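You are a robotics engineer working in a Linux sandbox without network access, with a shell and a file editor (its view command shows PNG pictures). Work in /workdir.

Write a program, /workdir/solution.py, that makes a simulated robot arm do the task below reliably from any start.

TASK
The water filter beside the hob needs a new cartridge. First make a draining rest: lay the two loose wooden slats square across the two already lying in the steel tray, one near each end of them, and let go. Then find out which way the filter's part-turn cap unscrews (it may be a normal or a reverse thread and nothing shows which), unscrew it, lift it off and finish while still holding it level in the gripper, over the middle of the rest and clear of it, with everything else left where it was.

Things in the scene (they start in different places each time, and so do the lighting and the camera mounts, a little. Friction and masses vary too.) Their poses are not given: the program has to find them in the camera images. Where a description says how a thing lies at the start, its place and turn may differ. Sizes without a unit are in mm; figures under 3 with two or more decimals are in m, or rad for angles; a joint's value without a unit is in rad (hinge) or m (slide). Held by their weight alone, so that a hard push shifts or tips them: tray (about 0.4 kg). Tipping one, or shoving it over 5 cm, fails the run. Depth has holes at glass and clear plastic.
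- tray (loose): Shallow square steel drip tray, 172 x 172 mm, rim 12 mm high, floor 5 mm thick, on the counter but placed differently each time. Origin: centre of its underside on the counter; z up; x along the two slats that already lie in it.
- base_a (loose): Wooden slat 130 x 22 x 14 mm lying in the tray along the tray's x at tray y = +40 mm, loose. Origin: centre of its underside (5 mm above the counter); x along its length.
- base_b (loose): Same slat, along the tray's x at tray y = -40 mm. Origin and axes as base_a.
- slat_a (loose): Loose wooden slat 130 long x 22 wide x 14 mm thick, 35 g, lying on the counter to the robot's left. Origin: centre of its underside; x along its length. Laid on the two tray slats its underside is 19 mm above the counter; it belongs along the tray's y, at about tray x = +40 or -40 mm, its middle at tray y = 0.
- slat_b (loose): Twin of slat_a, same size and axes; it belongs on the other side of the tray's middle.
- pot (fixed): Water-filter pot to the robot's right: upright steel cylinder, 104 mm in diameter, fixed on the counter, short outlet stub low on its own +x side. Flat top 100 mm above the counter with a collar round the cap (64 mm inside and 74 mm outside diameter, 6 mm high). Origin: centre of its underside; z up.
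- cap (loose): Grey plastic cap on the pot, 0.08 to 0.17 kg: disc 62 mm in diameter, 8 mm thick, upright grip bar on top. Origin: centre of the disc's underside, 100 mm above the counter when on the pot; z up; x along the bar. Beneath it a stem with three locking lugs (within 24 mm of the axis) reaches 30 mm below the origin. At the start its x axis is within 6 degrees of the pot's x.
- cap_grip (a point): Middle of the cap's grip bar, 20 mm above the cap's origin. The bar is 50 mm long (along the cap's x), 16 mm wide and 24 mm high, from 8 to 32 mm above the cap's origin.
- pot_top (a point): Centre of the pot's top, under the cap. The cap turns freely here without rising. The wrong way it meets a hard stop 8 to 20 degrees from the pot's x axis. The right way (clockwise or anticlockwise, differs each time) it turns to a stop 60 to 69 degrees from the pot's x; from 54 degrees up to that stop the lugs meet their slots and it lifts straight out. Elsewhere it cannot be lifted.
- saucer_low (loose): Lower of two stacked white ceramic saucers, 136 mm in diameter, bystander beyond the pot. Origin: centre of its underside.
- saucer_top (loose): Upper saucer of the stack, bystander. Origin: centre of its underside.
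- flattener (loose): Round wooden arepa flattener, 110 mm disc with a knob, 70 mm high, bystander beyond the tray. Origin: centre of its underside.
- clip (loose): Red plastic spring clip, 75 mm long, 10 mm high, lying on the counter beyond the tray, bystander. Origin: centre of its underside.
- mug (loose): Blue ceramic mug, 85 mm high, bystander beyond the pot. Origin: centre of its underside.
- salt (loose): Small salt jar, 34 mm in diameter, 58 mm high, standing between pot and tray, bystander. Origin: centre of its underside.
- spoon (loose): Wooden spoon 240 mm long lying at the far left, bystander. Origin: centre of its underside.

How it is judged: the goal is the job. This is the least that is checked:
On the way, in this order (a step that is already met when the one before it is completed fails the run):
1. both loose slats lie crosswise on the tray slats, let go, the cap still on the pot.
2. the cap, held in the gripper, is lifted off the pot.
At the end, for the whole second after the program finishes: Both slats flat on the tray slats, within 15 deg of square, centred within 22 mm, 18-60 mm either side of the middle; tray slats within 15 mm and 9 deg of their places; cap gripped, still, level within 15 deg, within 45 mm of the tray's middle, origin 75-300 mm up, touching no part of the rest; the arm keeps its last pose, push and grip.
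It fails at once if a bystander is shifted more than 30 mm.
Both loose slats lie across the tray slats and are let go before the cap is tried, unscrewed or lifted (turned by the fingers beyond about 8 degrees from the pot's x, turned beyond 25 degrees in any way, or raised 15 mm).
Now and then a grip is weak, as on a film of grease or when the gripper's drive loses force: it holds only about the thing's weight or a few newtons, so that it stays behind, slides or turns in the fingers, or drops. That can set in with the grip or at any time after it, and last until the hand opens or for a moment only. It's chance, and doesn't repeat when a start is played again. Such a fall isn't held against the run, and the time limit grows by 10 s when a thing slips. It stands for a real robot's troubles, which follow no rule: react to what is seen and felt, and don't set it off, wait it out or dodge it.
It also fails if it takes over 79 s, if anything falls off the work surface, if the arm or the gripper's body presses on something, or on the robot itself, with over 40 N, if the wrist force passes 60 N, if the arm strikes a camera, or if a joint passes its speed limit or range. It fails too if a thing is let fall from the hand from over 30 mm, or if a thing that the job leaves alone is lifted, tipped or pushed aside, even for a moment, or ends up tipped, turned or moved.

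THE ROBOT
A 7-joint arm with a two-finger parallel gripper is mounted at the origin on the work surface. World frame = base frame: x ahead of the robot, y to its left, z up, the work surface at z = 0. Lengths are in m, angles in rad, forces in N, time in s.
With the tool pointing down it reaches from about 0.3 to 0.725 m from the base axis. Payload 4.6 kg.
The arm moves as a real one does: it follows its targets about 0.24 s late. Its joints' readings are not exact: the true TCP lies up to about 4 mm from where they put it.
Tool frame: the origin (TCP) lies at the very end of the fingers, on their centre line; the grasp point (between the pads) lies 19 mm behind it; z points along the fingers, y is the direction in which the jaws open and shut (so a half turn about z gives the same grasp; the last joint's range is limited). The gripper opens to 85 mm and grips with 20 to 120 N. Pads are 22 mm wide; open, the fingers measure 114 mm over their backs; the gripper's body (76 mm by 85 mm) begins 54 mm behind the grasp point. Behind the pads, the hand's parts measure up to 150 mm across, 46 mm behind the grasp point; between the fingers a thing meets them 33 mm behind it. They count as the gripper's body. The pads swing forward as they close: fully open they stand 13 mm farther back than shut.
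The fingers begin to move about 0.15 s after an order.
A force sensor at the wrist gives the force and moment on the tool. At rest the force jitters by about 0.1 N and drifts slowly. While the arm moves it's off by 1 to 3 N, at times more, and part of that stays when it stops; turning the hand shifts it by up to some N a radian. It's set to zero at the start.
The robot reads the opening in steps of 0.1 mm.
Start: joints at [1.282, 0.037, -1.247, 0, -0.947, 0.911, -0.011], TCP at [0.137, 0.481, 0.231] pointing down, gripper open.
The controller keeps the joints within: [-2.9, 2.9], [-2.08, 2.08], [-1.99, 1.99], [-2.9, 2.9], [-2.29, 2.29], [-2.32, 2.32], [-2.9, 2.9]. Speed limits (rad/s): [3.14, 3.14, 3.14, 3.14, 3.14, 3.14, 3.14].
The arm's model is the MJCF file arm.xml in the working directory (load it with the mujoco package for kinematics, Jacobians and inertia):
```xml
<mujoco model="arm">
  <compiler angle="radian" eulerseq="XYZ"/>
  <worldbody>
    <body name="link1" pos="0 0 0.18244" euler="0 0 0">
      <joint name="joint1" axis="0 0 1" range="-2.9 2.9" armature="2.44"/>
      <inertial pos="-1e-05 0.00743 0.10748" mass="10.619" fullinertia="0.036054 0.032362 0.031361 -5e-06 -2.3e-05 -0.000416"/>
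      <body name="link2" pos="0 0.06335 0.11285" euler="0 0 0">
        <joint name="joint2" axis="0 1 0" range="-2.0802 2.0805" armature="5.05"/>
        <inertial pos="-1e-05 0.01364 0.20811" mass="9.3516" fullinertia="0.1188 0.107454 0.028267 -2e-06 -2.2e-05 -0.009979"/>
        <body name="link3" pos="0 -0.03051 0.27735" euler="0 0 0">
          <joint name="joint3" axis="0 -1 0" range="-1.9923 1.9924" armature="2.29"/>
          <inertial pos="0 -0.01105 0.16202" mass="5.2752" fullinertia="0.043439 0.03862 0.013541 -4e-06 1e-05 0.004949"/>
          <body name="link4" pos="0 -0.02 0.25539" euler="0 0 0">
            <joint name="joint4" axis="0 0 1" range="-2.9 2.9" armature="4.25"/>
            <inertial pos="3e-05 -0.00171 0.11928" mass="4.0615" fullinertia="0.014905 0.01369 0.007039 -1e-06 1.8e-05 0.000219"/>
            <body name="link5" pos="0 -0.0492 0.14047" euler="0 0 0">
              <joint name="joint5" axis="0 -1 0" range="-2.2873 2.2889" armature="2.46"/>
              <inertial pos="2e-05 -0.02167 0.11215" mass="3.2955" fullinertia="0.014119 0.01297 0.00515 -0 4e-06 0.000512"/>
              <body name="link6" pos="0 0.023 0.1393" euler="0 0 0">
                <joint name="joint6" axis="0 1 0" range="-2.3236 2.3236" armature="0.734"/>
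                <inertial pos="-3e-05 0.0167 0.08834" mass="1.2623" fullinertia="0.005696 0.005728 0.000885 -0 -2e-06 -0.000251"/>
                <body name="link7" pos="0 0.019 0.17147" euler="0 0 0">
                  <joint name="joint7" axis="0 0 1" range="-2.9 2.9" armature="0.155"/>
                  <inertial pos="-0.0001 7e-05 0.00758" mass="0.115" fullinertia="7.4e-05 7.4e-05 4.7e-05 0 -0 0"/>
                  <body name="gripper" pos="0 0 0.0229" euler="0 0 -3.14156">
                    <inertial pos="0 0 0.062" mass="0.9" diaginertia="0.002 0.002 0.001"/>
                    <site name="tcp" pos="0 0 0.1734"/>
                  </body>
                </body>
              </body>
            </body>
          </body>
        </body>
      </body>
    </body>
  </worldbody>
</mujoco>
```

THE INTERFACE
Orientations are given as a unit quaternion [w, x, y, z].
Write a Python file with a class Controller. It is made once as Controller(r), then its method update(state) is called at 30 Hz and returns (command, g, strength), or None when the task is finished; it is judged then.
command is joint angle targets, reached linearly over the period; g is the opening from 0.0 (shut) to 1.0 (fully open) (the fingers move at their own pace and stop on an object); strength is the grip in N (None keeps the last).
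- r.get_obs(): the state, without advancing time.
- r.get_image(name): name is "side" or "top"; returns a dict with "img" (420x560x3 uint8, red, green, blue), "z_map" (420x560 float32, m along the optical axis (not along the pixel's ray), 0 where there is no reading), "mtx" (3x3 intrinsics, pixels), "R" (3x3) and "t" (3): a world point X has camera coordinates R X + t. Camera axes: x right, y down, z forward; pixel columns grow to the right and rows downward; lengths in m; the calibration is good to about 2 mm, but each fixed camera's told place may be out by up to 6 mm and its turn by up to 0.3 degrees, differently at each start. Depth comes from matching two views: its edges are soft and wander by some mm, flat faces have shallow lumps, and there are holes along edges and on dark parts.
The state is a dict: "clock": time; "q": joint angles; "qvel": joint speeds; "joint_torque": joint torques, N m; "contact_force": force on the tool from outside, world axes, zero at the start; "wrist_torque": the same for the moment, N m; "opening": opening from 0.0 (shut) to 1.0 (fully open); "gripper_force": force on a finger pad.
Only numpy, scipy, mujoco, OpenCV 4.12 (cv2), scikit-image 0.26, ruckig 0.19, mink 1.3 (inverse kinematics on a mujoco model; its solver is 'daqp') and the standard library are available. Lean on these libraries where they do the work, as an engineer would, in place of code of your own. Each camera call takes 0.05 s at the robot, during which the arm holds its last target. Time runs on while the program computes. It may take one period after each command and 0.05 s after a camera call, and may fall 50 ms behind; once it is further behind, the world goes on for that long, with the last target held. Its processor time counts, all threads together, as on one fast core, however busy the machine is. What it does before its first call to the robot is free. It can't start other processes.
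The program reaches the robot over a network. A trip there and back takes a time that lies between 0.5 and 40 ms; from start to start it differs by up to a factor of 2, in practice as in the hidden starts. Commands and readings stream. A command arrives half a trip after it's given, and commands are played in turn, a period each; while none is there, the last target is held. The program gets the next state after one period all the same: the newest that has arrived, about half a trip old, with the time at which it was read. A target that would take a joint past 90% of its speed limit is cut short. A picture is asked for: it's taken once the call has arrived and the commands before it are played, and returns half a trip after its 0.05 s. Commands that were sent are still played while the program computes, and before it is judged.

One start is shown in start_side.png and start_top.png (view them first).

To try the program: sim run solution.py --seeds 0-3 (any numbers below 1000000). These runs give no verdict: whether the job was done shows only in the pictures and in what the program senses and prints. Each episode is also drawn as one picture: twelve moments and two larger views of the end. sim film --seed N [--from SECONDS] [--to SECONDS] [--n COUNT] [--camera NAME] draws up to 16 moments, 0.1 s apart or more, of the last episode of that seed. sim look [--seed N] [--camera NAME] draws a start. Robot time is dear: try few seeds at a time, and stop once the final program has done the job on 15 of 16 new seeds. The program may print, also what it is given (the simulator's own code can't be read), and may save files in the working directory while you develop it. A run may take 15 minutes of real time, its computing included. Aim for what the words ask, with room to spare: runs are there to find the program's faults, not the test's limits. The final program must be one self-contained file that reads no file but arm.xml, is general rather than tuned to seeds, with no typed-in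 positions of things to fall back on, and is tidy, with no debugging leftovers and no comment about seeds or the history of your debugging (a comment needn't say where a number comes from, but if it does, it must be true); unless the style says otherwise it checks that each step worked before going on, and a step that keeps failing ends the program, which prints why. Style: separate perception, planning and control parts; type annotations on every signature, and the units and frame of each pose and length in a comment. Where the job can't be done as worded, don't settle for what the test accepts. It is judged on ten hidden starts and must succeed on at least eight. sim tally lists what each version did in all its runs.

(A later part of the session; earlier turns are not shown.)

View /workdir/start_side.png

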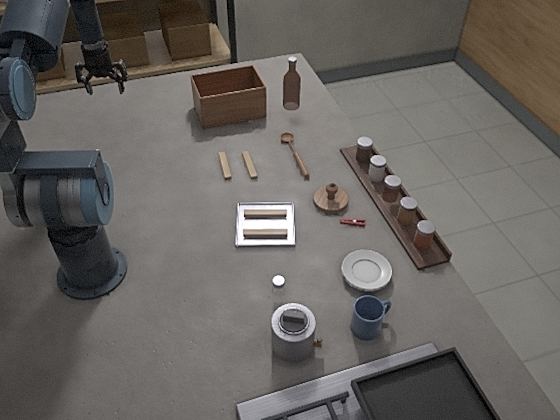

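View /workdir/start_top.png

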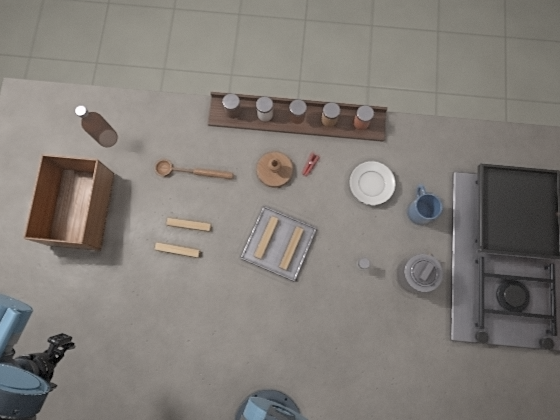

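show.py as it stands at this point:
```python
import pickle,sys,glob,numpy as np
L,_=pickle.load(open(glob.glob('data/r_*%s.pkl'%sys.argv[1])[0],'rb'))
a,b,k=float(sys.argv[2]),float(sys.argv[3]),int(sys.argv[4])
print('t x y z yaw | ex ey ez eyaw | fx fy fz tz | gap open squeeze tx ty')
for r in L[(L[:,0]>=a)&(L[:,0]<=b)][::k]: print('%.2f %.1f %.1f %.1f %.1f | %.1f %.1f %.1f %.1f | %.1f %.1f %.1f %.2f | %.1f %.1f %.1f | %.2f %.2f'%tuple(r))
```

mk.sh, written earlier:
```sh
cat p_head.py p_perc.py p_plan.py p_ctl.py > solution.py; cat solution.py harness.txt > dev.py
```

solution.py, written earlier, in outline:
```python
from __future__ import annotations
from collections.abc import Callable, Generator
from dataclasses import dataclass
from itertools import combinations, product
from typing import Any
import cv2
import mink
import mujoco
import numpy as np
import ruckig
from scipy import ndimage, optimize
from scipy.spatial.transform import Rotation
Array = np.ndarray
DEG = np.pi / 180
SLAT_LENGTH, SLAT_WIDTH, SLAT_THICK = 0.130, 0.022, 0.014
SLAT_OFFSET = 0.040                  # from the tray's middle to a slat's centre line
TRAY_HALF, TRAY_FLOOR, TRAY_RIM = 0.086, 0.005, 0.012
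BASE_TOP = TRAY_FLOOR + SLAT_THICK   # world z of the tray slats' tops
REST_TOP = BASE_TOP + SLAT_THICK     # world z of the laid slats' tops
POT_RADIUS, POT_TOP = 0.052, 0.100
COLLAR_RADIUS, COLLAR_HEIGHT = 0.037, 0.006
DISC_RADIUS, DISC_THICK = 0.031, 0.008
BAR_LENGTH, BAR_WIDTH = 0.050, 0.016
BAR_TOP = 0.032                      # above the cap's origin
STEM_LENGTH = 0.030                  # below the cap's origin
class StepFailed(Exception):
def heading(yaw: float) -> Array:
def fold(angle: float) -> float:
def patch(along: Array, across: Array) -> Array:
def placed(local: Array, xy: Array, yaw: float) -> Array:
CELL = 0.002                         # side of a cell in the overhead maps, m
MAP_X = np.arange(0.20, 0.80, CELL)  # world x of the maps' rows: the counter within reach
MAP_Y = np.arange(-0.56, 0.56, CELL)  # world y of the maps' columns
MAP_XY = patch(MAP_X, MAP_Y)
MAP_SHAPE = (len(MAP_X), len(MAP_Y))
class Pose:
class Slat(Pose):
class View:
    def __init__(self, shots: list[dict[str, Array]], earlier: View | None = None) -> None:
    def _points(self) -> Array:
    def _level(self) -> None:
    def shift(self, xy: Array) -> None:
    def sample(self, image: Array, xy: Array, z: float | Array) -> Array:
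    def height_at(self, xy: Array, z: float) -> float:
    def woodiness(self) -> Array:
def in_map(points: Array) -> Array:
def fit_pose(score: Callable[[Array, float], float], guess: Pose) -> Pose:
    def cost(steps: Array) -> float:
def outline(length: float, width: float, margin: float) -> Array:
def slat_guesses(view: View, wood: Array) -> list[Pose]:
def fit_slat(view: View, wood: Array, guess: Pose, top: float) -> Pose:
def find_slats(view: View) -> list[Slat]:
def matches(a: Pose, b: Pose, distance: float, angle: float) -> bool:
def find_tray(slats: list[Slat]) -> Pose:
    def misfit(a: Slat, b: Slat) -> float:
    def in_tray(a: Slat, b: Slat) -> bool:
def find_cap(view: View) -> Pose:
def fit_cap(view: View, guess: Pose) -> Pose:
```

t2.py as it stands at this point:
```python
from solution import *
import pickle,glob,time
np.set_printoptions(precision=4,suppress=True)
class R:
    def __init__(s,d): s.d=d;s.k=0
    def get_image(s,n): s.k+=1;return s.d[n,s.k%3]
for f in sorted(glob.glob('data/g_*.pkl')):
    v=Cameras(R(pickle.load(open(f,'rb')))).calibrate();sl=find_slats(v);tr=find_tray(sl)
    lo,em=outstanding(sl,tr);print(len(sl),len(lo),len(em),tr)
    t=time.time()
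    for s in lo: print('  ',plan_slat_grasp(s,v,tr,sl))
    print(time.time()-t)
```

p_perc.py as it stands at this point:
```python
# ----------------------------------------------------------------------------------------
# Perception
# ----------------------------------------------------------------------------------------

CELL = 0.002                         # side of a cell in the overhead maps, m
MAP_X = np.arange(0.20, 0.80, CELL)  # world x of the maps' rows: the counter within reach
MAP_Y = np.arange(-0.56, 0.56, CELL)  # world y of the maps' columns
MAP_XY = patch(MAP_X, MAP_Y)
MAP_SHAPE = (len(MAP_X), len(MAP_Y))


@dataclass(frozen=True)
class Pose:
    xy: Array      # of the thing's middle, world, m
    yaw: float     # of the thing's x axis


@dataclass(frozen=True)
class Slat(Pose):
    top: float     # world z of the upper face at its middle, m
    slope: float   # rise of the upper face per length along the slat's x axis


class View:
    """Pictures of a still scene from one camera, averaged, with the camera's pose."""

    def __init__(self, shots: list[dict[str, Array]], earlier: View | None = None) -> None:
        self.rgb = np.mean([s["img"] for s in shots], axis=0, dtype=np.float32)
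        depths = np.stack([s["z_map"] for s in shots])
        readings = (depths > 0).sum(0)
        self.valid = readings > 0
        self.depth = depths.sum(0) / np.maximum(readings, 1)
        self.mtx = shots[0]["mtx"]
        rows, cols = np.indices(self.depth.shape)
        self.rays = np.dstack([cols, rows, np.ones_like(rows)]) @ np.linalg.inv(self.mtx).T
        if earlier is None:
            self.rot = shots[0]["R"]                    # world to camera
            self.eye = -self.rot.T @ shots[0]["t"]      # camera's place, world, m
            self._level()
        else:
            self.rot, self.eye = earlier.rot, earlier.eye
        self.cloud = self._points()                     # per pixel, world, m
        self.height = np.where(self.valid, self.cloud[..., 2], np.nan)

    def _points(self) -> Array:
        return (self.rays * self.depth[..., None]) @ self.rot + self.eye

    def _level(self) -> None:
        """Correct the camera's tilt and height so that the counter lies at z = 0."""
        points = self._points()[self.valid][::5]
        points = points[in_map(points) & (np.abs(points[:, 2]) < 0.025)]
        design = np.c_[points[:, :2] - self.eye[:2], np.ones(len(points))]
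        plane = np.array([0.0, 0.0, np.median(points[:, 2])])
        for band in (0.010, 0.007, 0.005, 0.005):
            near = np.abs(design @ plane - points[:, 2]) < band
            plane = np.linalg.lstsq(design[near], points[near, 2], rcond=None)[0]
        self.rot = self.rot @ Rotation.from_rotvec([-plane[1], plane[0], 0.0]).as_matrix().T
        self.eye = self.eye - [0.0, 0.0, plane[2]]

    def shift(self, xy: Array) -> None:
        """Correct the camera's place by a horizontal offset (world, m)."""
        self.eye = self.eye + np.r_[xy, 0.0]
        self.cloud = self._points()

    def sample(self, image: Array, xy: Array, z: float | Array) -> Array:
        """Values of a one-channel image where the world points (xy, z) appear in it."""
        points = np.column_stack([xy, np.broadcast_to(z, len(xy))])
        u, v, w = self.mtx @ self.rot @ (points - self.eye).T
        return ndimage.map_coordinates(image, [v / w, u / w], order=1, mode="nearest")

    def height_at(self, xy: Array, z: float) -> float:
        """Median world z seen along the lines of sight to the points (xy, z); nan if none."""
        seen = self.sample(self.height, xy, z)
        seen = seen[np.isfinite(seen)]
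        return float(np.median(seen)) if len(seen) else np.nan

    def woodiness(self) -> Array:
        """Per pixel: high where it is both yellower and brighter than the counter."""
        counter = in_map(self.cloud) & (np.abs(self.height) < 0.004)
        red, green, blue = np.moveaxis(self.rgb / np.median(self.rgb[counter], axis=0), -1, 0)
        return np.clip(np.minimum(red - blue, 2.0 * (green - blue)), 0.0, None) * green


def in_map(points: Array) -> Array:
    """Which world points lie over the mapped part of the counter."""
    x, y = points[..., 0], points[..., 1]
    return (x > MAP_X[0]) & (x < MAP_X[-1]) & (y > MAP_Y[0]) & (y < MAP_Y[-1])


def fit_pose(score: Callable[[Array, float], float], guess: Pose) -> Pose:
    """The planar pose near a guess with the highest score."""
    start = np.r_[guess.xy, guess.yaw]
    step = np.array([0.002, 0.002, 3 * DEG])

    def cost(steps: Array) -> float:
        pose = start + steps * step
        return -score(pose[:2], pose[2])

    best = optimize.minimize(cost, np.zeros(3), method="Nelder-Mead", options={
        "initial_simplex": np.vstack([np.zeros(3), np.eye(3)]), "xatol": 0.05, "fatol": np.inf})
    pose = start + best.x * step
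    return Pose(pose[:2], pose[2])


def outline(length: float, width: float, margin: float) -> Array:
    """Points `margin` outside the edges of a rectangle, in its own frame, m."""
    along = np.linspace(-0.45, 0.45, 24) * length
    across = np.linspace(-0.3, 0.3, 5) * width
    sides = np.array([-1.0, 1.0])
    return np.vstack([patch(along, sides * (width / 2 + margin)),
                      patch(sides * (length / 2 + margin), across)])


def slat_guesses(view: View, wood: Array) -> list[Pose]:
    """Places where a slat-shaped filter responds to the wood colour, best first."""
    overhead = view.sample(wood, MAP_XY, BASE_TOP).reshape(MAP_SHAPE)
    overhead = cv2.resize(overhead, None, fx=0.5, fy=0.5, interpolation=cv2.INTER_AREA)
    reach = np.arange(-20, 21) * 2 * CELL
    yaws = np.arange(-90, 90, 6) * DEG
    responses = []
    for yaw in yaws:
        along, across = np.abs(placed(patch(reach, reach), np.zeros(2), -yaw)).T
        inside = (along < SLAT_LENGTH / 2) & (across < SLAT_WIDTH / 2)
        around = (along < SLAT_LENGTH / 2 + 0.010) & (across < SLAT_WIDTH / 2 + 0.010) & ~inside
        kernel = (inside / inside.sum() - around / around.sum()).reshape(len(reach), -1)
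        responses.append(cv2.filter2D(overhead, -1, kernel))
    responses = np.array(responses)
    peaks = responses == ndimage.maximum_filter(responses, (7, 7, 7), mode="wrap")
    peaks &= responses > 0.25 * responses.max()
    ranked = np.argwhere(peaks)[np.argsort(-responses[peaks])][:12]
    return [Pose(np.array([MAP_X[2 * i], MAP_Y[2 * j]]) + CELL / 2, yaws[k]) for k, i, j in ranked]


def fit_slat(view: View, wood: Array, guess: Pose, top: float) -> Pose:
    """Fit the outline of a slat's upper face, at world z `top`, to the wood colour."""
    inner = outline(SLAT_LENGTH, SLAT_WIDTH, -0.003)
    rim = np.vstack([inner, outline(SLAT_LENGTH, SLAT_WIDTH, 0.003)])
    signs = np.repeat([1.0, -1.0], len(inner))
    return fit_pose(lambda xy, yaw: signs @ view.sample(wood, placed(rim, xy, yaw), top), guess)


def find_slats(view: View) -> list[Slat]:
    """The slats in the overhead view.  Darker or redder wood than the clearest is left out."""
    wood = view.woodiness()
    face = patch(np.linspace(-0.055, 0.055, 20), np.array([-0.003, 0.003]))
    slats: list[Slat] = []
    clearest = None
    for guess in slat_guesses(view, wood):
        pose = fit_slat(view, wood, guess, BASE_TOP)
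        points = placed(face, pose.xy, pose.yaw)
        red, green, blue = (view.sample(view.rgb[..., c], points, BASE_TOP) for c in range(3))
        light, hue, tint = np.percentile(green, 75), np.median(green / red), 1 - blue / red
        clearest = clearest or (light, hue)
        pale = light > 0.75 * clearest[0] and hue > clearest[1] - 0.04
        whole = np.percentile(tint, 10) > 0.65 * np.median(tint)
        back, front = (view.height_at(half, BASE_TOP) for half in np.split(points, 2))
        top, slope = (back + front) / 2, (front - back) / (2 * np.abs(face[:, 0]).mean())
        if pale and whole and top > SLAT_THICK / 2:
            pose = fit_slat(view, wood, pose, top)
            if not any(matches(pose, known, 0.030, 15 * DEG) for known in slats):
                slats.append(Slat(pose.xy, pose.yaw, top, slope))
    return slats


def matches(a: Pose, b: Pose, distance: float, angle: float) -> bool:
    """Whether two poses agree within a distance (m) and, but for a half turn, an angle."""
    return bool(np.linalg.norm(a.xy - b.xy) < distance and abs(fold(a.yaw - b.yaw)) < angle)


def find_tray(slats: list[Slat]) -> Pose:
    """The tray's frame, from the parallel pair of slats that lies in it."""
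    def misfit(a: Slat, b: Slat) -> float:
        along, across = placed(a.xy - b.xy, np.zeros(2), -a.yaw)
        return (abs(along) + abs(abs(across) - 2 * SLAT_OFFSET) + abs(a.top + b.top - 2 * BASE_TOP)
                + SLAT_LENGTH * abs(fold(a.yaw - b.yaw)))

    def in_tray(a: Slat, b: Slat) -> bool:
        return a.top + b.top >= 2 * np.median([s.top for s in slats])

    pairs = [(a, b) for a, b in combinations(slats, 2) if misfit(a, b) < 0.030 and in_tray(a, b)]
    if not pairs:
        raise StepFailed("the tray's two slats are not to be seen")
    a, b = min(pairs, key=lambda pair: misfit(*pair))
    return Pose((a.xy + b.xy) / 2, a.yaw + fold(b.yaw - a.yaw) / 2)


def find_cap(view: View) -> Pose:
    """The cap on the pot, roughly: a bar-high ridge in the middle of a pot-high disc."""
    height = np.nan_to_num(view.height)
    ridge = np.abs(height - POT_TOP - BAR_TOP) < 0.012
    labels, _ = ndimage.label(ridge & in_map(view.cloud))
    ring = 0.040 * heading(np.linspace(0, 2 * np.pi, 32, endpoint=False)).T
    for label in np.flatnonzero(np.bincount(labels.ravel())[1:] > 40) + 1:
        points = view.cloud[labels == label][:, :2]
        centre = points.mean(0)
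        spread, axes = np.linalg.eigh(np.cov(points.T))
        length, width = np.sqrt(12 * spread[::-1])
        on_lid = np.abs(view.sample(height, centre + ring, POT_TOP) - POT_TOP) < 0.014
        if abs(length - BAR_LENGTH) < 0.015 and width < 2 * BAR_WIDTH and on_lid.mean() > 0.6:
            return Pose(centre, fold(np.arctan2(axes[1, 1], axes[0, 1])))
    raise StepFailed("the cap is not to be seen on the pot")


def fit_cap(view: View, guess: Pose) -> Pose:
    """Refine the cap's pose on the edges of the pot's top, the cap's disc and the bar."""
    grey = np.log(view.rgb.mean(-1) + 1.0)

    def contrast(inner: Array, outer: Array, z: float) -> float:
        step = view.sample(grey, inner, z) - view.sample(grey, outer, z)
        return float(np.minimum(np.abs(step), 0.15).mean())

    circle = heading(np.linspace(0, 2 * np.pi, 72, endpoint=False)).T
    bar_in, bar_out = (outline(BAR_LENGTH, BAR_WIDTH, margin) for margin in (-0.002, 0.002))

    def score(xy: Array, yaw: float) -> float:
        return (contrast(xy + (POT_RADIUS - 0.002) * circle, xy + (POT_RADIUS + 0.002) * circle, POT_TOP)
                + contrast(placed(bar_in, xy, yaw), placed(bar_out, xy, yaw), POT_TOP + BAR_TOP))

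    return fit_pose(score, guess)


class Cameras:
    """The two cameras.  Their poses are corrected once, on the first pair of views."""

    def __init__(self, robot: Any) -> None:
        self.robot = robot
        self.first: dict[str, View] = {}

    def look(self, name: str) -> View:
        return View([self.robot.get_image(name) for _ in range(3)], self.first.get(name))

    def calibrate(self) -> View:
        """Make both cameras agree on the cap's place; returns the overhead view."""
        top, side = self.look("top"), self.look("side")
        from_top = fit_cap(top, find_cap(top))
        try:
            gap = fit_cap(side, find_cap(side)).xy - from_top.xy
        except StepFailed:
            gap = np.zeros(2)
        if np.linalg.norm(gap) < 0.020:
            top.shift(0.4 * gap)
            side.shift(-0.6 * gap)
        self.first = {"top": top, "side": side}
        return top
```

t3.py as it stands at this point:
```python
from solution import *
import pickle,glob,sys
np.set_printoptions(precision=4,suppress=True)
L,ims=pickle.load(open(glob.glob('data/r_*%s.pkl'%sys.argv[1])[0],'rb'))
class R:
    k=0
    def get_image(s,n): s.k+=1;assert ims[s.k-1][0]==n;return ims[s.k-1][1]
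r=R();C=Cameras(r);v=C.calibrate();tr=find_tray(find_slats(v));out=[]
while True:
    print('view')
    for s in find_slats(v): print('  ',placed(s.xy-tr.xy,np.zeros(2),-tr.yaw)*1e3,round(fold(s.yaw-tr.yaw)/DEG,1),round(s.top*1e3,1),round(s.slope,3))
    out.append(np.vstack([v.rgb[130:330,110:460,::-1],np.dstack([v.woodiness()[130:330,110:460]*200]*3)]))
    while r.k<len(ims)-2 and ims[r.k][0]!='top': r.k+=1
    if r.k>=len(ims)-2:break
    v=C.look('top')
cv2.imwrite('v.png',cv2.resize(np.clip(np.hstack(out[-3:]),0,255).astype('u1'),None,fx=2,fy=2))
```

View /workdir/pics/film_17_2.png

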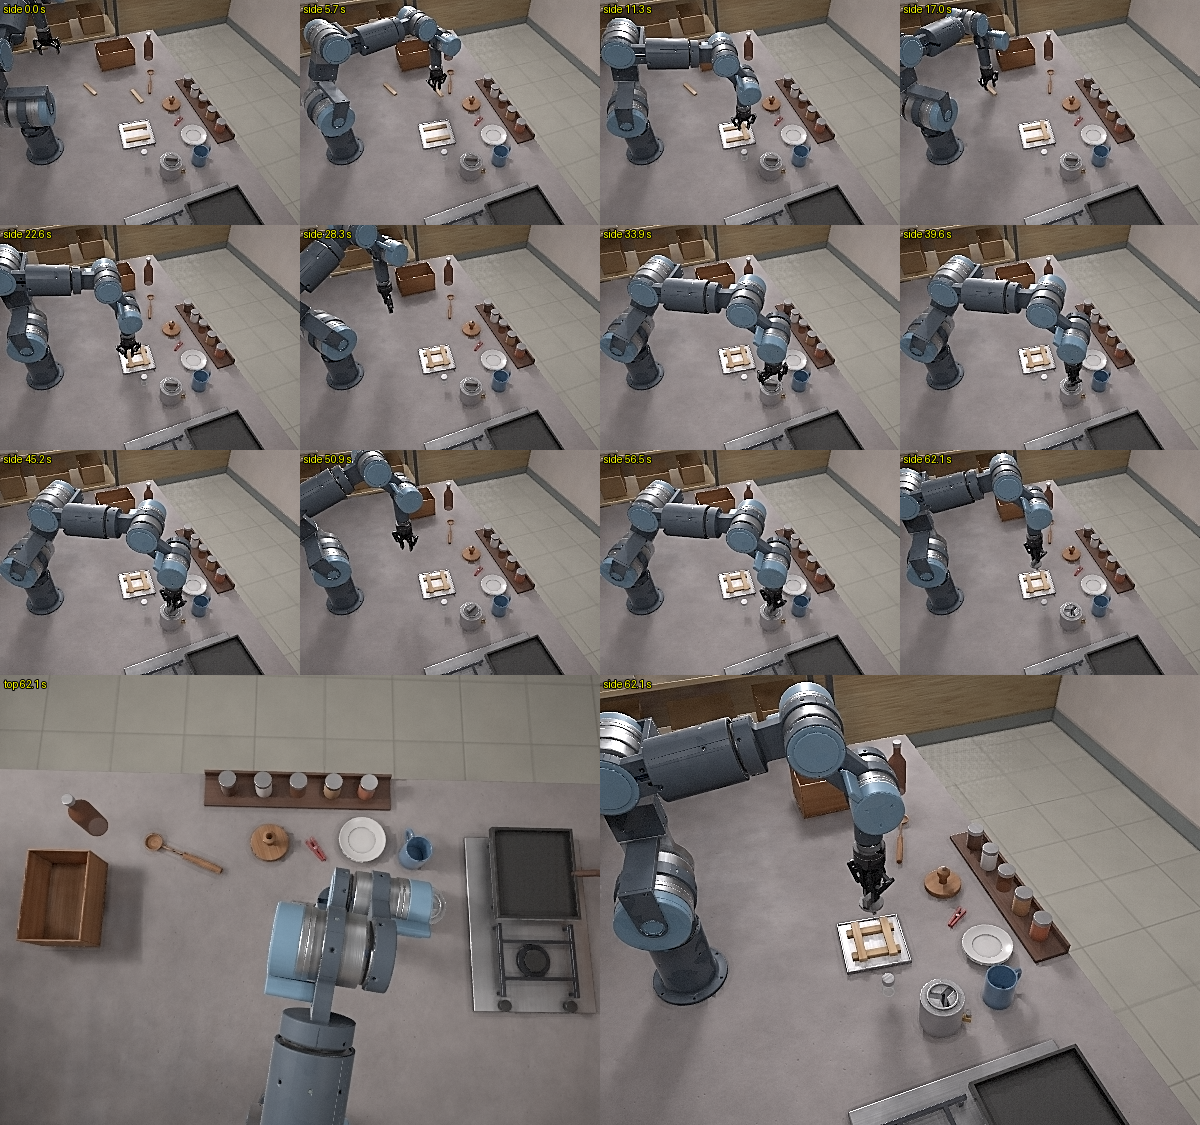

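```bash
cd /workdir; cat > t4.py <<'E'
from solution import *
import pickle,glob,sys
np.set_printoptions(precision=3,suppress=True,linewidth=200)
def views():
    for f in sorted(glob.glob('data/g_*.pkl')):
        d=pickle.load(open(f,'rb'));yield f,View([d['top',k] for k in range(3)])
    for f in sorted(glob.glob('data/r_*.pkl')):
        L,ims=pickle.load(open(f,'rb'));t=[i for n,i in ims[:-2] if n=='top']
        for k in range(0,len(t)-2,3): yield f,View(t[k:k+3])
if __name__=='__main__':
  face = patch(np.linspace(-0.055, 0.055, 20), np.array([-0.003, 0.003]))
  for f,v in views():
    wood=v.woodiness();o=[]
    cnt=np.median(v.rgb[in_map(v.cloud)&(abs(v.height)<.004)],0)
    for g in slat_guesses(v,wood)[:6]:
        p=fit_slat(v,wood,g,BASE_TOP);pts=placed(face,p.xy,p.yaw)
        r,gr,b=(v.sample(v.rgb[...,c],pts,BASE_TOP) for c in range(3))
        t=1-b/r
        if np.percentile(t,10)<.5*np.median(t):continue
        edge=placed(patch(np.linspace(-0.055, 0.055, 20), np.array([-0.007, 0,0.007])),p.xy,p.yaw)
        o.append('%s%3.0f %.2f %.2f %.2f'%('*' if p.xy[0]>.655 or np.median(gr)<132 else ' ',np.percentile(gr,75),np.median(gr/r),np.median((gr-b)/(r-b)),np.percentile(t,10)/np.median(t)))
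    print(f[-8:-4],' | '.join(o))
E
python t4.py
```

```text
2570  178 0.84 0.47 0.97 |  180 0.84 0.47 0.97 |  185 0.85 0.48 0.98 |  182 0.84 0.47 0.99 | *138 0.78 0.40 0.90
2317  179 0.86 0.55 0.98 |  175 0.86 0.55 0.98 |  190 0.87 0.56 0.99 |  178 0.85 0.54 0.96 | *155 0.82 0.39 0.90
5538  180 0.86 0.54 0.99 |  174 0.86 0.53 0.98 |  177 0.87 0.55 0.99 |  173 0.86 0.54 0.96 | *128 0.81 0.44 0.94
3768  157 0.84 0.52 0.98 |  158 0.85 0.53 0.99 |  163 0.85 0.52 0.98 |  145 0.83 0.50 0.95 | *106 0.76 0.40 0.92 | *109 0.74 0.42 0.81
8323  165 0.84 0.50 0.97 |  170 0.85 0.50 0.98 |  167 0.84 0.50 0.97 |  164 0.85 0.51 0.98 | *135 0.79 0.39 0.95
2303  182 0.84 0.50 0.98 |  175 0.84 0.50 0.97 |  177 0.84 0.49 0.96 |  172 0.85 0.51 0.99 | *127 0.81 0.39 0.94
1914  167 0.85 0.49 0.97 |  160 0.84 0.48 0.98 |  166 0.85 0.50 0.97 |  148 0.84 0.48 0.98 | *130 0.79 0.42 0.95 | *124 0.77 0.43 0.81
6716  169 0.88 0.56 0.97 |  166 0.88 0.56 0.96 |  169 0.87 0.55 0.97 |  160 0.88 0.57 0.98 | *129 0.83 0.42 0.92
7577  179 0.84 0.47 0.98 |  178 0.84 0.47 0.97 |  182 0.84 0.47 0.98 |  185 0.85 0.48 0.98 | *137 0.78 0.40 0.89
7577  182 0.84 0.48 0.98 |  182 0.84 0.47 0.99 |  178 0.84 0.47 0.97 |  181 0.84 0.47 0.97
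7577  182 0.84 0.48 0.98 |  178 0.83 0.47 0.96 |  176 0.84 0.47 0.95 |  177 0.83 0.47 0.94 | *137 0.78 0.40 0.90
6932  179 0.86 0.55 0.98 |  175 0.86 0.55 0.98 |  190 0.87 0.56 0.99 |  178 0.85 0.54 0.96 | *154 0.82 0.39 0.87
6932  190 0.87 0.56 0.99 |  179 0.85 0.55 0.96 |  170 0.84 0.54 0.94 |  175 0.85 0.55 0.97 | *155 0.82 0.39 0.88
6932  184 0.86 0.56 0.94 |  171 0.84 0.54 0.94 |  179 0.85 0.55 0.94 |  175 0.84 0.54 0.93
0439  157 0.84 0.52 0.98 |  158 0.85 0.53 0.98 |  163 0.85 0.52 0.98 |  145 0.83 0.50 0.96 | *106 0.76 0.40 0.93 | *109 0.74 0.42 0.82
0439  156 0.84 0.52 0.98 |  162 0.85 0.53 0.95 |  145 0.83 0.51 0.95 |  156 0.84 0.52 0.98
0439  162 0.85 0.53 0.95 |  150 0.83 0.51 0.94 |  153 0.84 0.51 0.97 |  154 0.84 0.52 0.95 | *106 0.76 0.40 0.89
0439  162 0.85 0.53 0.95 |  150 0.82 0.51 0.94 |  154 0.84 0.52 0.97 |  153 0.84 0.52 0.95 | *105 0.76 0.40 0.90
0849  179 0.86 0.54 0.98 |  174 0.85 0.53 0.98 |  176 0.87 0.55 0.99 |  173 0.86 0.54 0.96 | *126 0.81 0.43 0.97
0849  181 0.86 0.55 0.97 |  176 0.86 0.53 0.97 |  177 0.86 0.54 0.98 |  172 0.86 0.54 0.96
0849  181 0.86 0.54 0.97 |  176 0.85 0.53 0.95 |  177 0.85 0.53 0.96 |  176 0.85 0.54 0.93
6027  179 0.86 0.55 0.98 |  175 0.86 0.55 0.98 |  190 0.87 0.56 0.99 |  178 0.85 0.54 0.96 | *154 0.82 0.39 0.87
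6027  190 0.87 0.56 0.99 |  179 0.85 0.55 0.96 |  169 0.84 0.54 0.94 |  176 0.85 0.55 0.97 | *155 0.82 0.39 0.88
6027  183 0.86 0.56 0.95 |  169 0.84 0.54 0.95 |  179 0.85 0.55 0.93 |  175 0.84 0.54 0.93
7121  165 0.84 0.50 0.97 |  170 0.85 0.50 0.98 |  167 0.84 0.50 0.96 |  165 0.85 0.51 0.98 | *135 0.79 0.39 0.95
7121  165 0.84 0.50 0.97 |  169 0.85 0.50 0.98 |  167 0.84 0.50 0.97 |  165 0.85 0.51 0.98 | *135 0.79 0.39 0.96
7121  167 0.84 0.50 0.97 |  167 0.83 0.50 0.94 |  167 0.84 0.50 0.98 |  165 0.85 0.51 0.98 | *135 0.79 0.39 0.95
7121  167 0.84 0.50 0.99 |  174 0.85 0.51 0.96 |  168 0.84 0.50 0.95 |  167 0.83 0.50 0.92 | *136 0.79 0.39 0.96
7071  169 0.88 0.56 0.97 |  166 0.88 0.57 0.96 |  169 0.88 0.55 0.97 |  160 0.88 0.57 0.99 | *128 0.83 0.43 0.92
7071  162 0.87 0.55 0.96 |  167 0.87 0.55 0.95 |  160 0.88 0.57 0.98 |  163 0.87 0.56 0.96
7071  162 0.87 0.55 0.96 |  167 0.87 0.55 0.96 |  160 0.88 0.57 0.98 |  163 0.87 0.56 0.95
7071  162 0.87 0.55 0.96 |  167 0.88 0.57 0.97 |  166 0.87 0.55 0.96 |  165 0.87 0.56 0.94 | *126 0.82 0.42 0.93
8373  167 0.85 0.50 0.96 |  159 0.84 0.48 0.98 |  166 0.85 0.50 0.98 |  148 0.84 0.48 0.98 | *131 0.79 0.42 0.96 | *123 0.77 0.43 0.79
8373  169 0.85 0.50 0.96 |  162 0.85 0.49 0.98 |  158 0.84 0.48 0.95 |  148 0.84 0.48 0.98 | *132 0.80 0.42 0.92
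8373  163 0.85 0.49 0.97 |  149 0.84 0.49 0.96 | *132 0.80 0.42 0.91 |  154 0.84 0.49 0.94 |  146 0.83 0.48 0.97
```

```bash
cd /workdir; python - <<'E'
s=open('p_perc.py').read()
a=s.index('def find_slats');b=s.index('def matches')
s=s[:a]+'''def find_slats(view: View) -> list[Slat]:
    """The four slats, as far as the overhead view shows them.

    The spoon's handle has much the same shape, but its wood is darker and redder.
    """
    wood = view.woodiness()
    face = patch(np.linspace(-0.055, 0.055, 20), np.array([-0.003, 0.003]))
    found: list[tuple[float, Slat]] = []
    for guess in slat_guesses(view, wood):
        pose = fit_slat(view, wood, guess, BASE_TOP)
        points = placed(face, pose.xy, pose.yaw)
        red, green, blue = (view.sample(view.rgb[..., c], points, BASE_TOP) for c in range(3))
        tint = 1 - blue / red
        back, front = (view.height_at(half, BASE_TOP) for half in np.split(points, 2))
        top, slope = (back + front) / 2, (front - back) / (2 * np.abs(face[:, 0]).mean())
        if not (np.percentile(tint, 10) > 0.7 * np.median(tint) > 0 and top > SLAT_THICK / 2):
            continue
        pose = fit_slat(view, wood, pose, top)
        paleness = np.median((green - blue) / (red - blue)) + np.log(np.percentile(green, 75)) / 2
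        if not any(matches(pose, known, 0.020, 15 * DEG) for _, known in found):
            found.append((paleness, Slat(pose.xy, pose.yaw, top, slope)))
    found.sort(key=lambda entry: -entry[0])
    return [slat for paleness, slat in found[:4] if paleness > found[0][0] - 0.15]


'''+s[b:]
open('p_perc.py','w').write(s)
E
sh mk.sh; cat > t5.py <<'E'
from t4 import *
for f,v in views():
    sl=find_slats(v);print(f[-8:-4],len(sl),'%.3f'%max(s.xy[0] for s in sl),end='; ')
E
python t5.py
cat > drop.txt <<'E'

_B2 = Controller
class Controller(_B2):
    frac = None; n = 0
    def update(s, st):
        a = s.arm
        if s.frac is None: s.frac = [0.03, 0.35, 0.6, 0.999][_t.time_ns() // 1000 % 4] ; s.y0 = None
        if s.y0 is None and a.strength > 30 and a.target[2] > CAP_GRIP_Z + CAP_LIFT - 1e-3: s.y0 = a.target[1]; s.tray = find_tray(find_slats(s.job.cameras.first['top'])).xy[1]
        if s.n or (s.y0 is not None and (a.target[1] - s.y0) / (s.tray - s.y0) > s.frac):
            s.n += 1
            if s.n == 1: print('DROP', s.frac)
            if s.n < 9:
                q, g, f = super().update(st); return q, 0.25, f
        return super().update(st)
E
cat dev.py drop.txt > devdrop.py; sim run devdrop.py --seeds 7-10
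```

```text
2570 4 0.576; 2317 4 0.575; 5538 4 0.539; 3768 4 0.573; 8323 4 0.588; 2303 4 0.566; 1914 4 0.648; 6716 4 0.569; 7577 4 0.576; 7577 4 0.602; 7577 4 0.602; 6932 4 0.574; 6932 4 0.574; 6932 4 0.474; 0439 4 0.572; 0439 4 0.515; 0439 4 0.515; 0439 4 0.515; 0849 4 0.539; 0849 4 0.539; 0849 4 0.529; 6027 4 0.574; 6027 4 0.574; 6027 4 0.475; 7121 4 0.588; 7121 4 0.588; 7121 4 0.497; 7121 4 0.498; 7071 4 0.569; 7071 4 0.548; 7071 4 0.548; 7071 4 0.548; 8373 4 0.648; 8373 4 0.491; 8373 4 0.491; seed 7: ran (47.07 s, 0.75 s of it while the program computed)
  peaks (forces smoothed over 0.04 s; joint_speed as a share of its limit): {'wrist_N': 15.12, 'joint_speed': 0.61}
  printed:
    /workdir/data/r_5354165611.pkl
      9.4 s  slat set down
     21.5 s  slat set down
     24.2 s  both slats lie across the tray slats
     29.6 s  centre 4.54 4.0 59.1
     33.3 s  centre 0.25 5.9 16.5
     38.3 s  the cap stops +60 degrees from its start
    DROP 0.03
     42.8 s  the cap has slipped from the hand
     45.3 s  giving up: the cap is not to be seen on the pot
seed 8: ran (74.82 s, 1.05 s of it while the program computed)
  peaks (forces smoothed over 0.04 s; joint_speed as a share of its limit): {'wrist_N': 16.39, 'joint_speed': 0.56}
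  printed:
    /workdir/data/r_5354612971.pkl
      9.8 s  slat set down
     22.6 s  slat set down
     35.2 s  slat set down
     48.2 s  slat set down
     51.2 s  both slats lie across the tray slats
     56.4 s  centre 3.72 3.5 57.4
     59.8 s  centre 3.42 3.8 22.8
     63.1 s  the cap stops +23 degrees from its start
     65.7 s  the cap stops -55 degrees from its start
    DROP 0.6
     70.8 s  the cap has slipped from the hand
     73.1 s  giving up: the cap is not to be seen on the pot
seed 9: ran (47.83 s, 0.9 s of it while the program computed)
  peaks (forces smoothed over 0.04 s; joint_speed as a share of its limit): {'wrist_N': 18.54, 'joint_speed': 0.59}
  printed:
    /workdir/data/r_5354493741.pkl
      9.8 s  slat set down
     21.4 s  slat set down
     23.9 s  both slats lie across the tray slats
     29.6 s  centre -0.00 -0.5 49.6
     33.1 s  centre -0.47 -6.2 16.9
     35.6 s  the cap stops +17 degrees from its start
     38.6 s  the cap stops -66 degrees from its start
    DROP 0.6
     43.8 s  the cap has slipped from the hand
     46.1 s  giving up: the cap is not to be seen on the pot
seed 10: ran (49.18 s, 0.82 s of it while the program computed)
  peaks (forces smoothed over 0.04 s; joint_speed as a share of its limit): {'wrist_N': 17.92, 'joint_speed': 0.58}
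  printed:
    /workdir/data/r_5354529856.pkl
      9.7 s  slat set down
     21.5 s  slat set down
     24.1 s  both slats lie across the tray slats
     30.1 s  centre -0.00 -1.2 49.6
     33.6 s  centre 0.47 3.5 16.9
     39.4 s  the cap stops +71 degrees from its start
    DROP 0.999
     45.3 s  the cap has slipped from the hand
     47.5 s  giving up: the cap is not to be seen on the pot
seed 7 drawn, picture: /workdir/pics/film_21_7.png
seed 8 drawn, picture: /workdir/pics/film_21_8.png
seed 9 drawn, picture: /workdir/pics/film_21_9.png
seed 10 drawn, picture: /workdir/pics/film_21_10.png
4 run
```

```bash
cd /workdir; python t3.py 2971; cat > t6.py <<'E'
from solution import *
import pickle,glob,sys
rows=[]
for k in sys.argv[1:]:
    L,ims=pickle.load(open(glob.glob('data/r_*%s.pkl'%k)[0],'rb'))
    T=View([i for n,i in ims if n=='top'][-4:]);S=ims[-1][1]
    c=cv2.applyColorMap(np.clip(np.nan_to_num(T.height)/.08*255,0,255).astype('u1'),cv2.COLORMAP_JET)
    rows.append(np.hstack([T.rgb[160:320,190:450,::-1].astype('u1'),c[160:320,190:450],S['img'][180:340,190:400,::-1]]))
cv2.imwrite('v.png',cv2.resize(np.vstack(rows),None,fx=2.7,fy=2.7,interpolation=cv2.INTER_CUBIC))
E
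python t6.py 5611 2971 3741 9856
```

View /workdir/v.png

```text
view
   [ 11.4329 270.8829] 49.7 13.9 0.013
   [172.9697 209.9188] 52.2 12.5 -0.024
   [ 0.3365 39.6412] 0.0 17.0 -0.014
   [ -0.3365 -39.6412] -0.0 19.3 0.0
view
   [173.347  210.1393] 52.2 12.1 -0.002
   [-43.5013 -12.3123] -89.6 32.9 -0.014
   [  0.0436 -39.4579] -0.1 21.3 -0.053
   [ 0.2264 39.6498] 0.2 19.2 -0.038
view
   [173.3936 210.188 ] 52.3 11.9 -0.002
   [-43.4926  -0.3919] 90.0 32.4 -0.007
   [ 0.3136 39.6324] -0.0 19.0 -0.03
   [  0.1039 -39.5719] -0.1 21.1 -0.071
view
   [ 36.643  -12.7614] -89.5 32.0 0.015
   [-43.436   -0.3668] -90.0 31.9 -0.028
   [  0.187  -39.4966] -0.1 22.8 0.07
   [-0.2523 39.5181] -0.6 21.6 0.045
view
   [36.7275 -0.386 ] -90.0 31.2 0.004
   [-43.3807  -0.3486] -89.9 32.4 -0.012
   [-0.1256 39.6871] -0.0 21.5 0.043
   [  0.1328 -39.5485] -0.2 23.8 0.079
view
   [36.5257 -0.3895] 90.0 31.3 0.022
   [-42.6884  -6.4637] 82.8 32.4 -0.004
   [-0.2486 40.1382] -0.2 21.8 0.036
   [ -0.0461 -39.0954] -1.1 21.7 0.054
```

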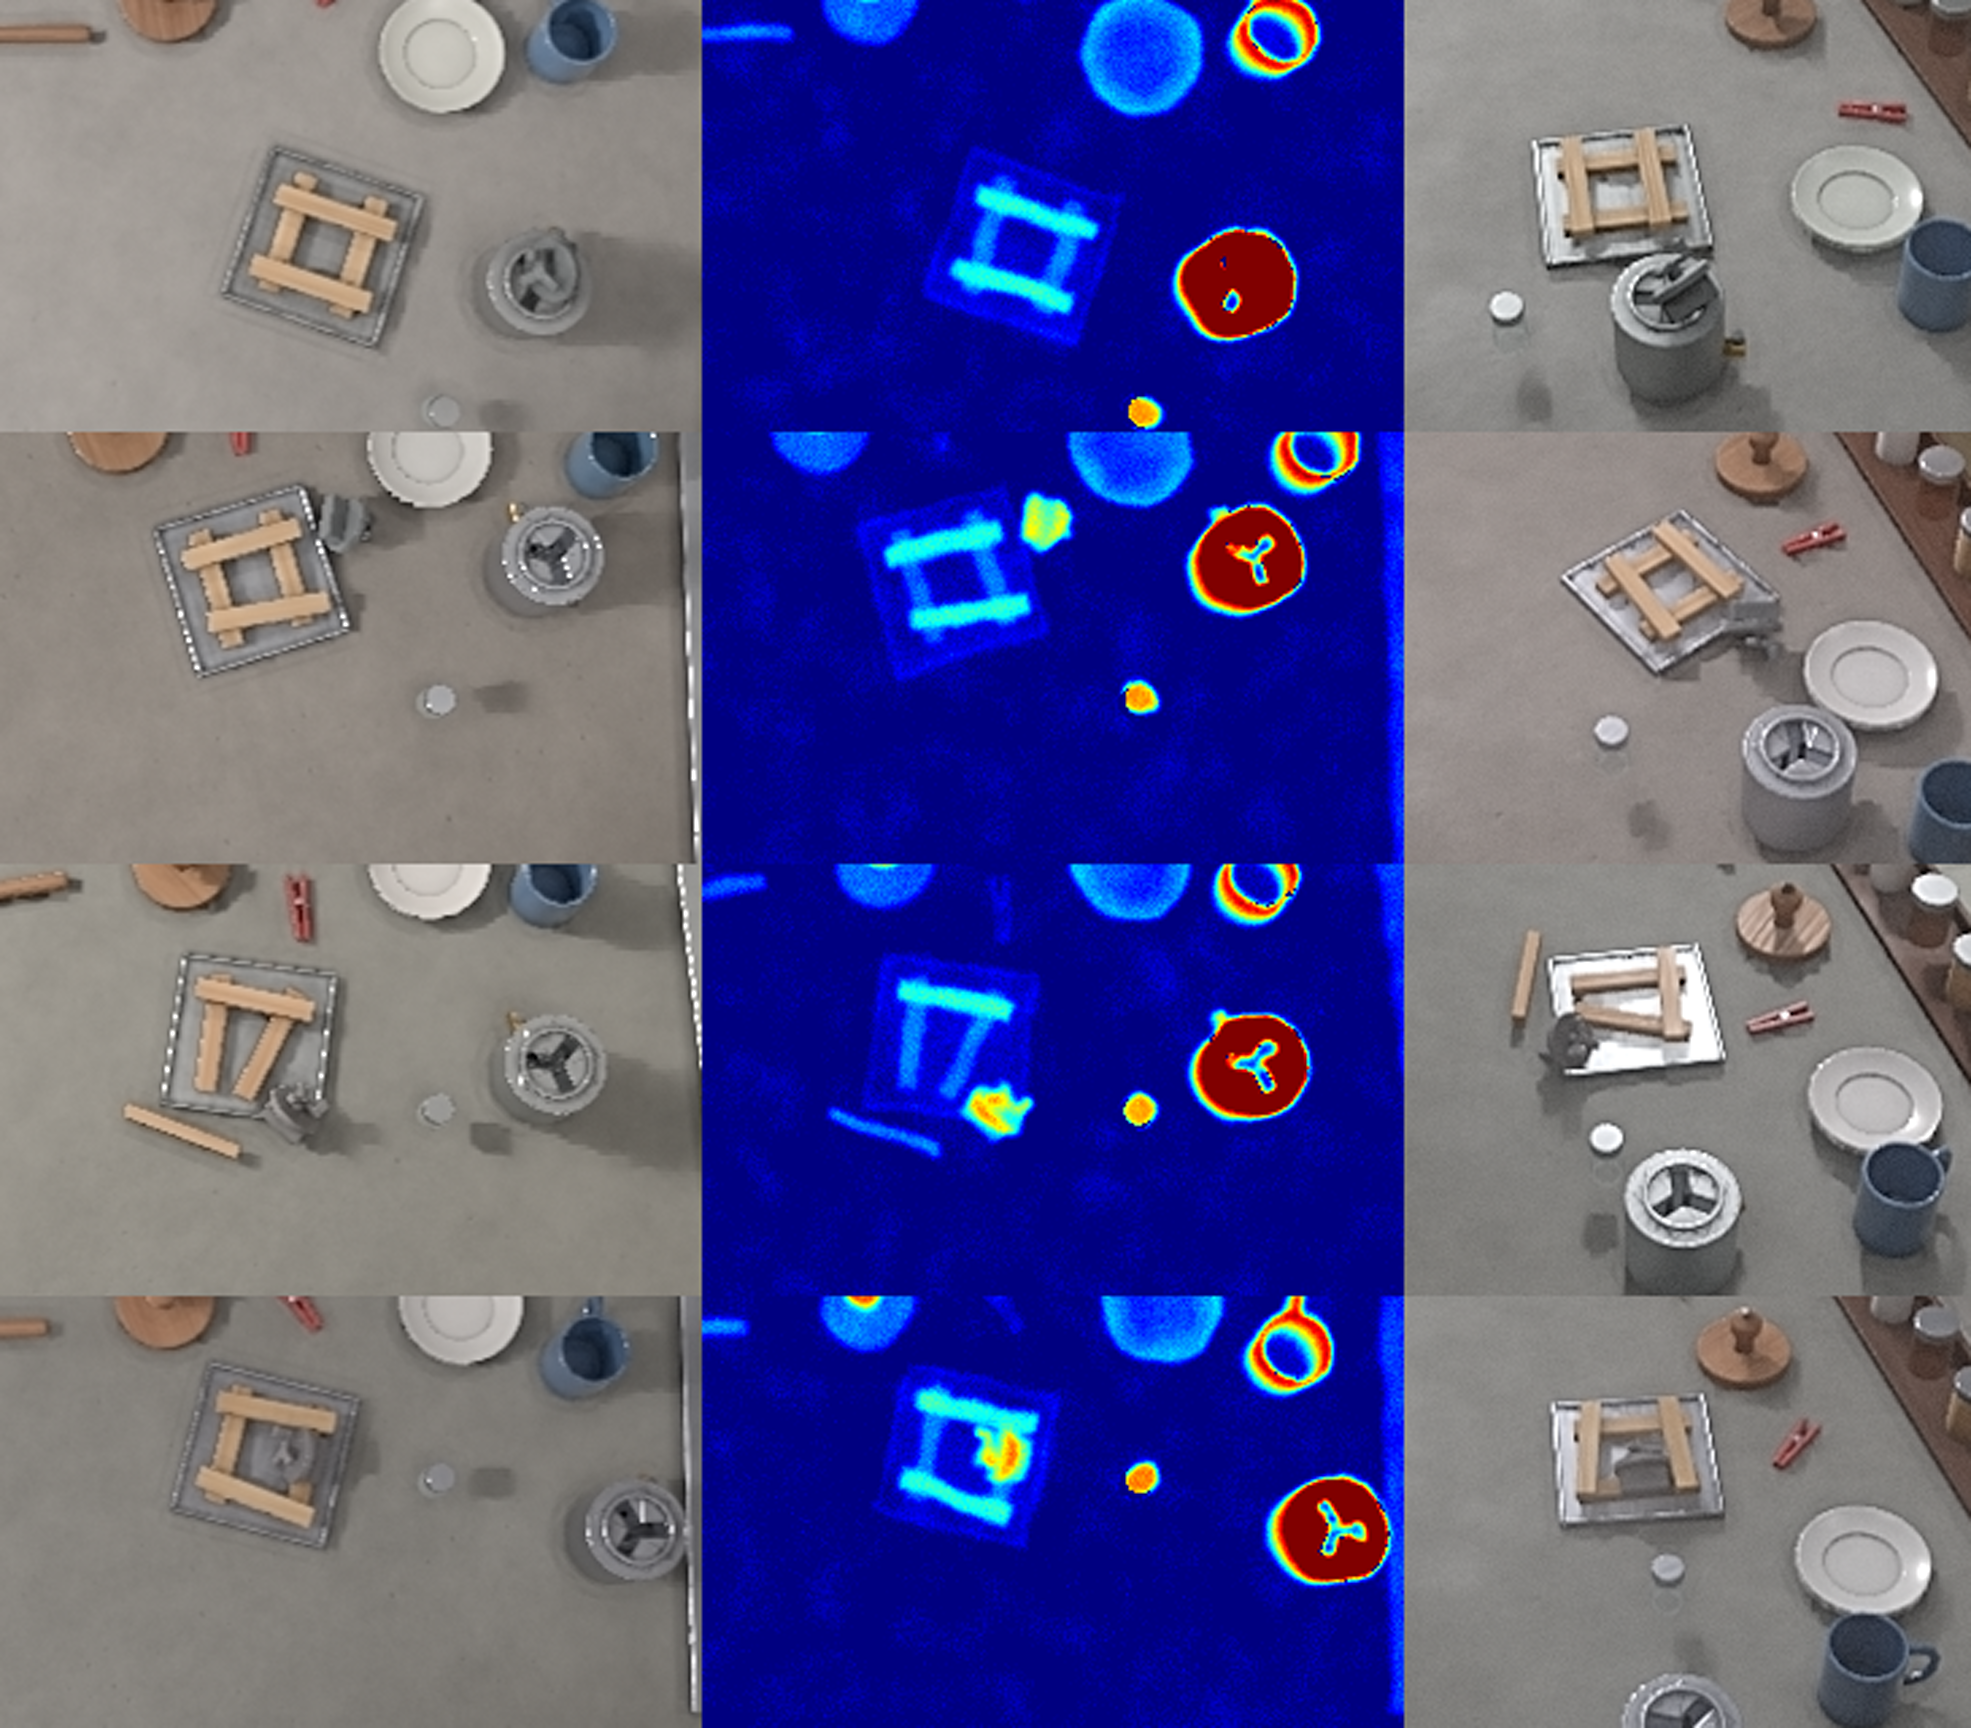

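```bash
cd /workdir; python show.py 2971 3.5 10 12; cat > t7.py <<'E'
exec(open('t3.py').read().split('while True')[0])
sl=find_slats(v);print(tr,slots(tr))
S=C.first['side'];w=S.woodiness()
for s in sl:
    print(s,plan_slat_grasp(s,v,tr,sl).along,(fit_slat(S,w,s,s.top).xy-s.xy)*1e3)
for n in('top','side'): print(View([i for m,i in ims[:6] if m==n]).eye, C.first[n].eye,[-i['R'].T@i['t'] for m,i in ims[:6] if m==n][0])
E
python t7.py 2971; python t7.py 6027; for k in 0439 0849 7121 8373 5611 3741 9856; do python t3.py $k | tail -4 | grep -E ' 3[0-9]\.[0-9] ' | tr '\n' ' '; echo; done
```

```text
t x y z yaw | ex ey ez eyaw | fx fy fz tz | gap open squeeze tx ty
3.52 492.3 240.3 12.8 68.4 | 0.1 0.1 7.1 -0.0 | -0.0 -0.1 -0.2 0.01 | 48.0 48.0 0.0 | -0.00 0.01
3.92 492.3 240.3 5.0 68.4 | -0.0 0.0 4.5 -0.0 | 0.5 0.5 -0.6 0.00 | 48.0 48.0 0.0 | -0.01 -0.00
4.32 492.3 240.3 5.0 68.4 | 0.0 0.0 0.2 -0.0 | 0.1 0.1 -0.2 -0.00 | 0.0 48.0 0.0 | 0.01 0.01
4.72 492.3 240.3 6.3 68.4 | 0.0 0.0 -1.2 0.0 | -2.0 -1.4 14.3 0.05 | 0.0 21.2 21.6 | -0.27 0.43
5.12 492.3 240.3 55.3 68.4 | -0.2 -0.1 -35.6 0.0 | -0.6 0.6 -1.2 0.01 | 0.0 21.2 20.0 | -0.00 -0.00
5.52 492.9 235.8 58.0 66.1 | -0.4 4.6 -2.9 2.3 | 0.3 -0.2 -0.8 0.00 | 0.0 21.2 20.1 | 0.01 -0.00
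5.92 501.8 172.4 58.0 33.7 | -6.6 48.8 0.5 24.8 | -0.3 0.1 0.6 0.00 | 0.0 21.2 20.1 | 0.04 0.00
6.32 513.1 91.8 58.0 -7.5 | -7.4 58.3 0.7 29.8 | 1.8 2.1 -2.0 -0.02 | 0.0 21.2 20.1 | 0.01 -0.01
6.72 524.5 11.2 58.0 -48.8 | -7.4 58.7 0.7 30.0 | 1.8 0.6 -0.8 -0.01 | 0.0 21.2 20.1 | -0.00 -0.01
7.12 530.6 -32.4 58.0 -71.1 | -3.9 26.6 0.2 13.7 | 0.8 3.2 -0.7 0.00 | 0.0 21.2 20.1 | -0.03 -0.01
7.52 530.6 -32.7 50.0 -71.3 | -0.5 1.3 8.1 0.7 | 1.0 1.9 0.1 0.01 | 0.0 21.2 20.1 | 0.01 -0.00
7.92 530.6 -32.7 28.0 -71.3 | 0.1 0.0 12.7 0.0 | 0.8 1.1 -0.9 -0.00 | 0.0 21.2 20.1 | 0.01 -0.00
8.32 530.6 -32.7 28.0 -71.3 | 0.0 -0.1 0.7 0.0 | 0.7 2.0 -0.4 -0.00 | 0.0 21.2 20.1 | 0.01 -0.01
8.72 530.6 -32.7 26.5 -71.3 | 0.0 -0.1 1.3 0.0 | 0.2 -0.0 0.2 0.00 | 0.0 21.2 20.1 | 0.00 -0.01
9.12 530.6 -32.7 24.5 -71.3 | -0.0 -0.1 1.4 0.0 | 0.3 -0.4 0.3 -0.00 | 0.0 21.2 20.1 | 0.00 0.00
9.52 530.6 -32.7 26.2 -71.3 | 0.1 -0.1 -2.0 0.0 | -2.7 0.2 9.5 0.03 | 0.0 21.2 21.0 | 0.02 0.54
9.92 530.6 -32.7 24.5 -71.3 | 0.1 -0.1 -0.3 0.0 | -2.2 -0.1 8.7 0.02 | 38.0 21.2 21.0 | -0.02 0.49
Pose(xy=array([ 0.5685, -0.0199]), yaw=np.float64(0.32721428491655136)) [Pose(xy=array([ 0.6064, -0.007 ]), yaw=np.float64(1.898010611711448)), Pose(xy=array([ 0.5306, -0.0327]), yaw=np.float64(1.898010611711448))]
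Slat(xy=array([0.4923, 0.2403]), yaw=np.float64(1.1942387016026066), top=0.013875479008112805, slope=np.float64(0.013423637205134462)) 0.0 [-2.3327 -1.7382]
Slat(xy=array([0.6648, 0.2345]), yaw=np.float64(1.2387206775194075), top=0.012526051242309995, slope=np.float64(-0.023505976370193343)) 0.0 [-2.1595 -0.6811]
Slat(xy=array([0.5561, 0.0178]), yaw=np.float64(0.32799269859837854), top=0.01702076302005027, slope=np.float64(-0.013828516157964618)) 0.0 [-1.1853  1.5339]
Slat(xy=array([ 0.5809, -0.0575]), yaw=np.float64(0.3264358712347241), top=0.01929032276941417, slope=np.float64(7.039598897945476e-05)) 0.0 [-1.0152 -0.5713]
[0.3279 0.0123 1.3295] [0.3273 0.0096 1.3295] [0.3279 0.0123 1.3328]
[ 0.2074 -1.0213  1.1765] [ 0.2083 -1.0174  1.1765] [ 0.2074 -1.0213  1.1788]
Pose(xy=array([ 0.4372, -0.0227]), yaw=np.float64(0.1987685557887523)) [Pose(xy=array([ 0.4764, -0.0148]), yaw=np.float64(1.7695648825836487)), Pose(xy=array([ 0.398 , -0.0306]), yaw=np.float64(1.7695648825836487))]
Slat(xy=array([0.5768, 0.3677]), yaw=np.float64(1.347714091963492), top=0.015110453506445654, slope=np.float64(-0.030886012172378734)) 0.0 [ 0.8465 -0.4902]
Slat(xy=array([0.4292, 0.0164]), yaw=np.float64(0.19934873718159618), top=0.01863980711658482, slope=np.float64(0.01070159031003079)) 0.0 [0.4145 1.5957]
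Slat(xy=array([ 0.4452, -0.0618]), yaw=np.float64(0.19818837439590847), top=0.018782269603576762, slope=np.float64(0.04893079803801465)) 0.0 [0.0316 1.3496]
Slat(xy=array([0.4867, 0.2287]), yaw=np.float64(-1.4662808292169387), top=0.01266103991626505, slope=np.float64(0.0006828375134221204)) 0.0 [0.8762 1.6204]
[0.296  0.0038 1.3378] [ 0.2983 -0.0003  1.3378] [0.296  0.0038 1.3369]
[ 0.1924 -1.0086  1.1556] [ 0.1889 -1.0025  1.1556] [ 0.1924 -1.0086  1.1546]
   [41.4315 -3.2429] -89.8 30.4 0.007    [-38.6279  -4.6151] -89.7 33.0 -0.045 
   [41.1263 -0.5188] -89.8 32.7 0.013    [-38.771   -0.5133] -89.8 33.2 -0.011 
   [-42.2502  -4.9048] 89.9 31.4 -0.003    [37.9997 -6.6141] 89.8 32.1 -0.016 
   [36.9796 -0.2568] -89.5 32.1 0.024    [-43.1537  -0.26  ] -89.3 32.3 0.009 
   [-45.0876   0.1626] -89.6 32.0 -0.023    [34.5247 -1.5812] -89.5 31.3 0.017 
   [40.2912 -0.4684] 85.2 32.1 -0.031 
   [-51.3207  -0.6101] 83.4 32.7 -0.006    [45.0616 -0.5772] -87.0 31.6 0.03
```

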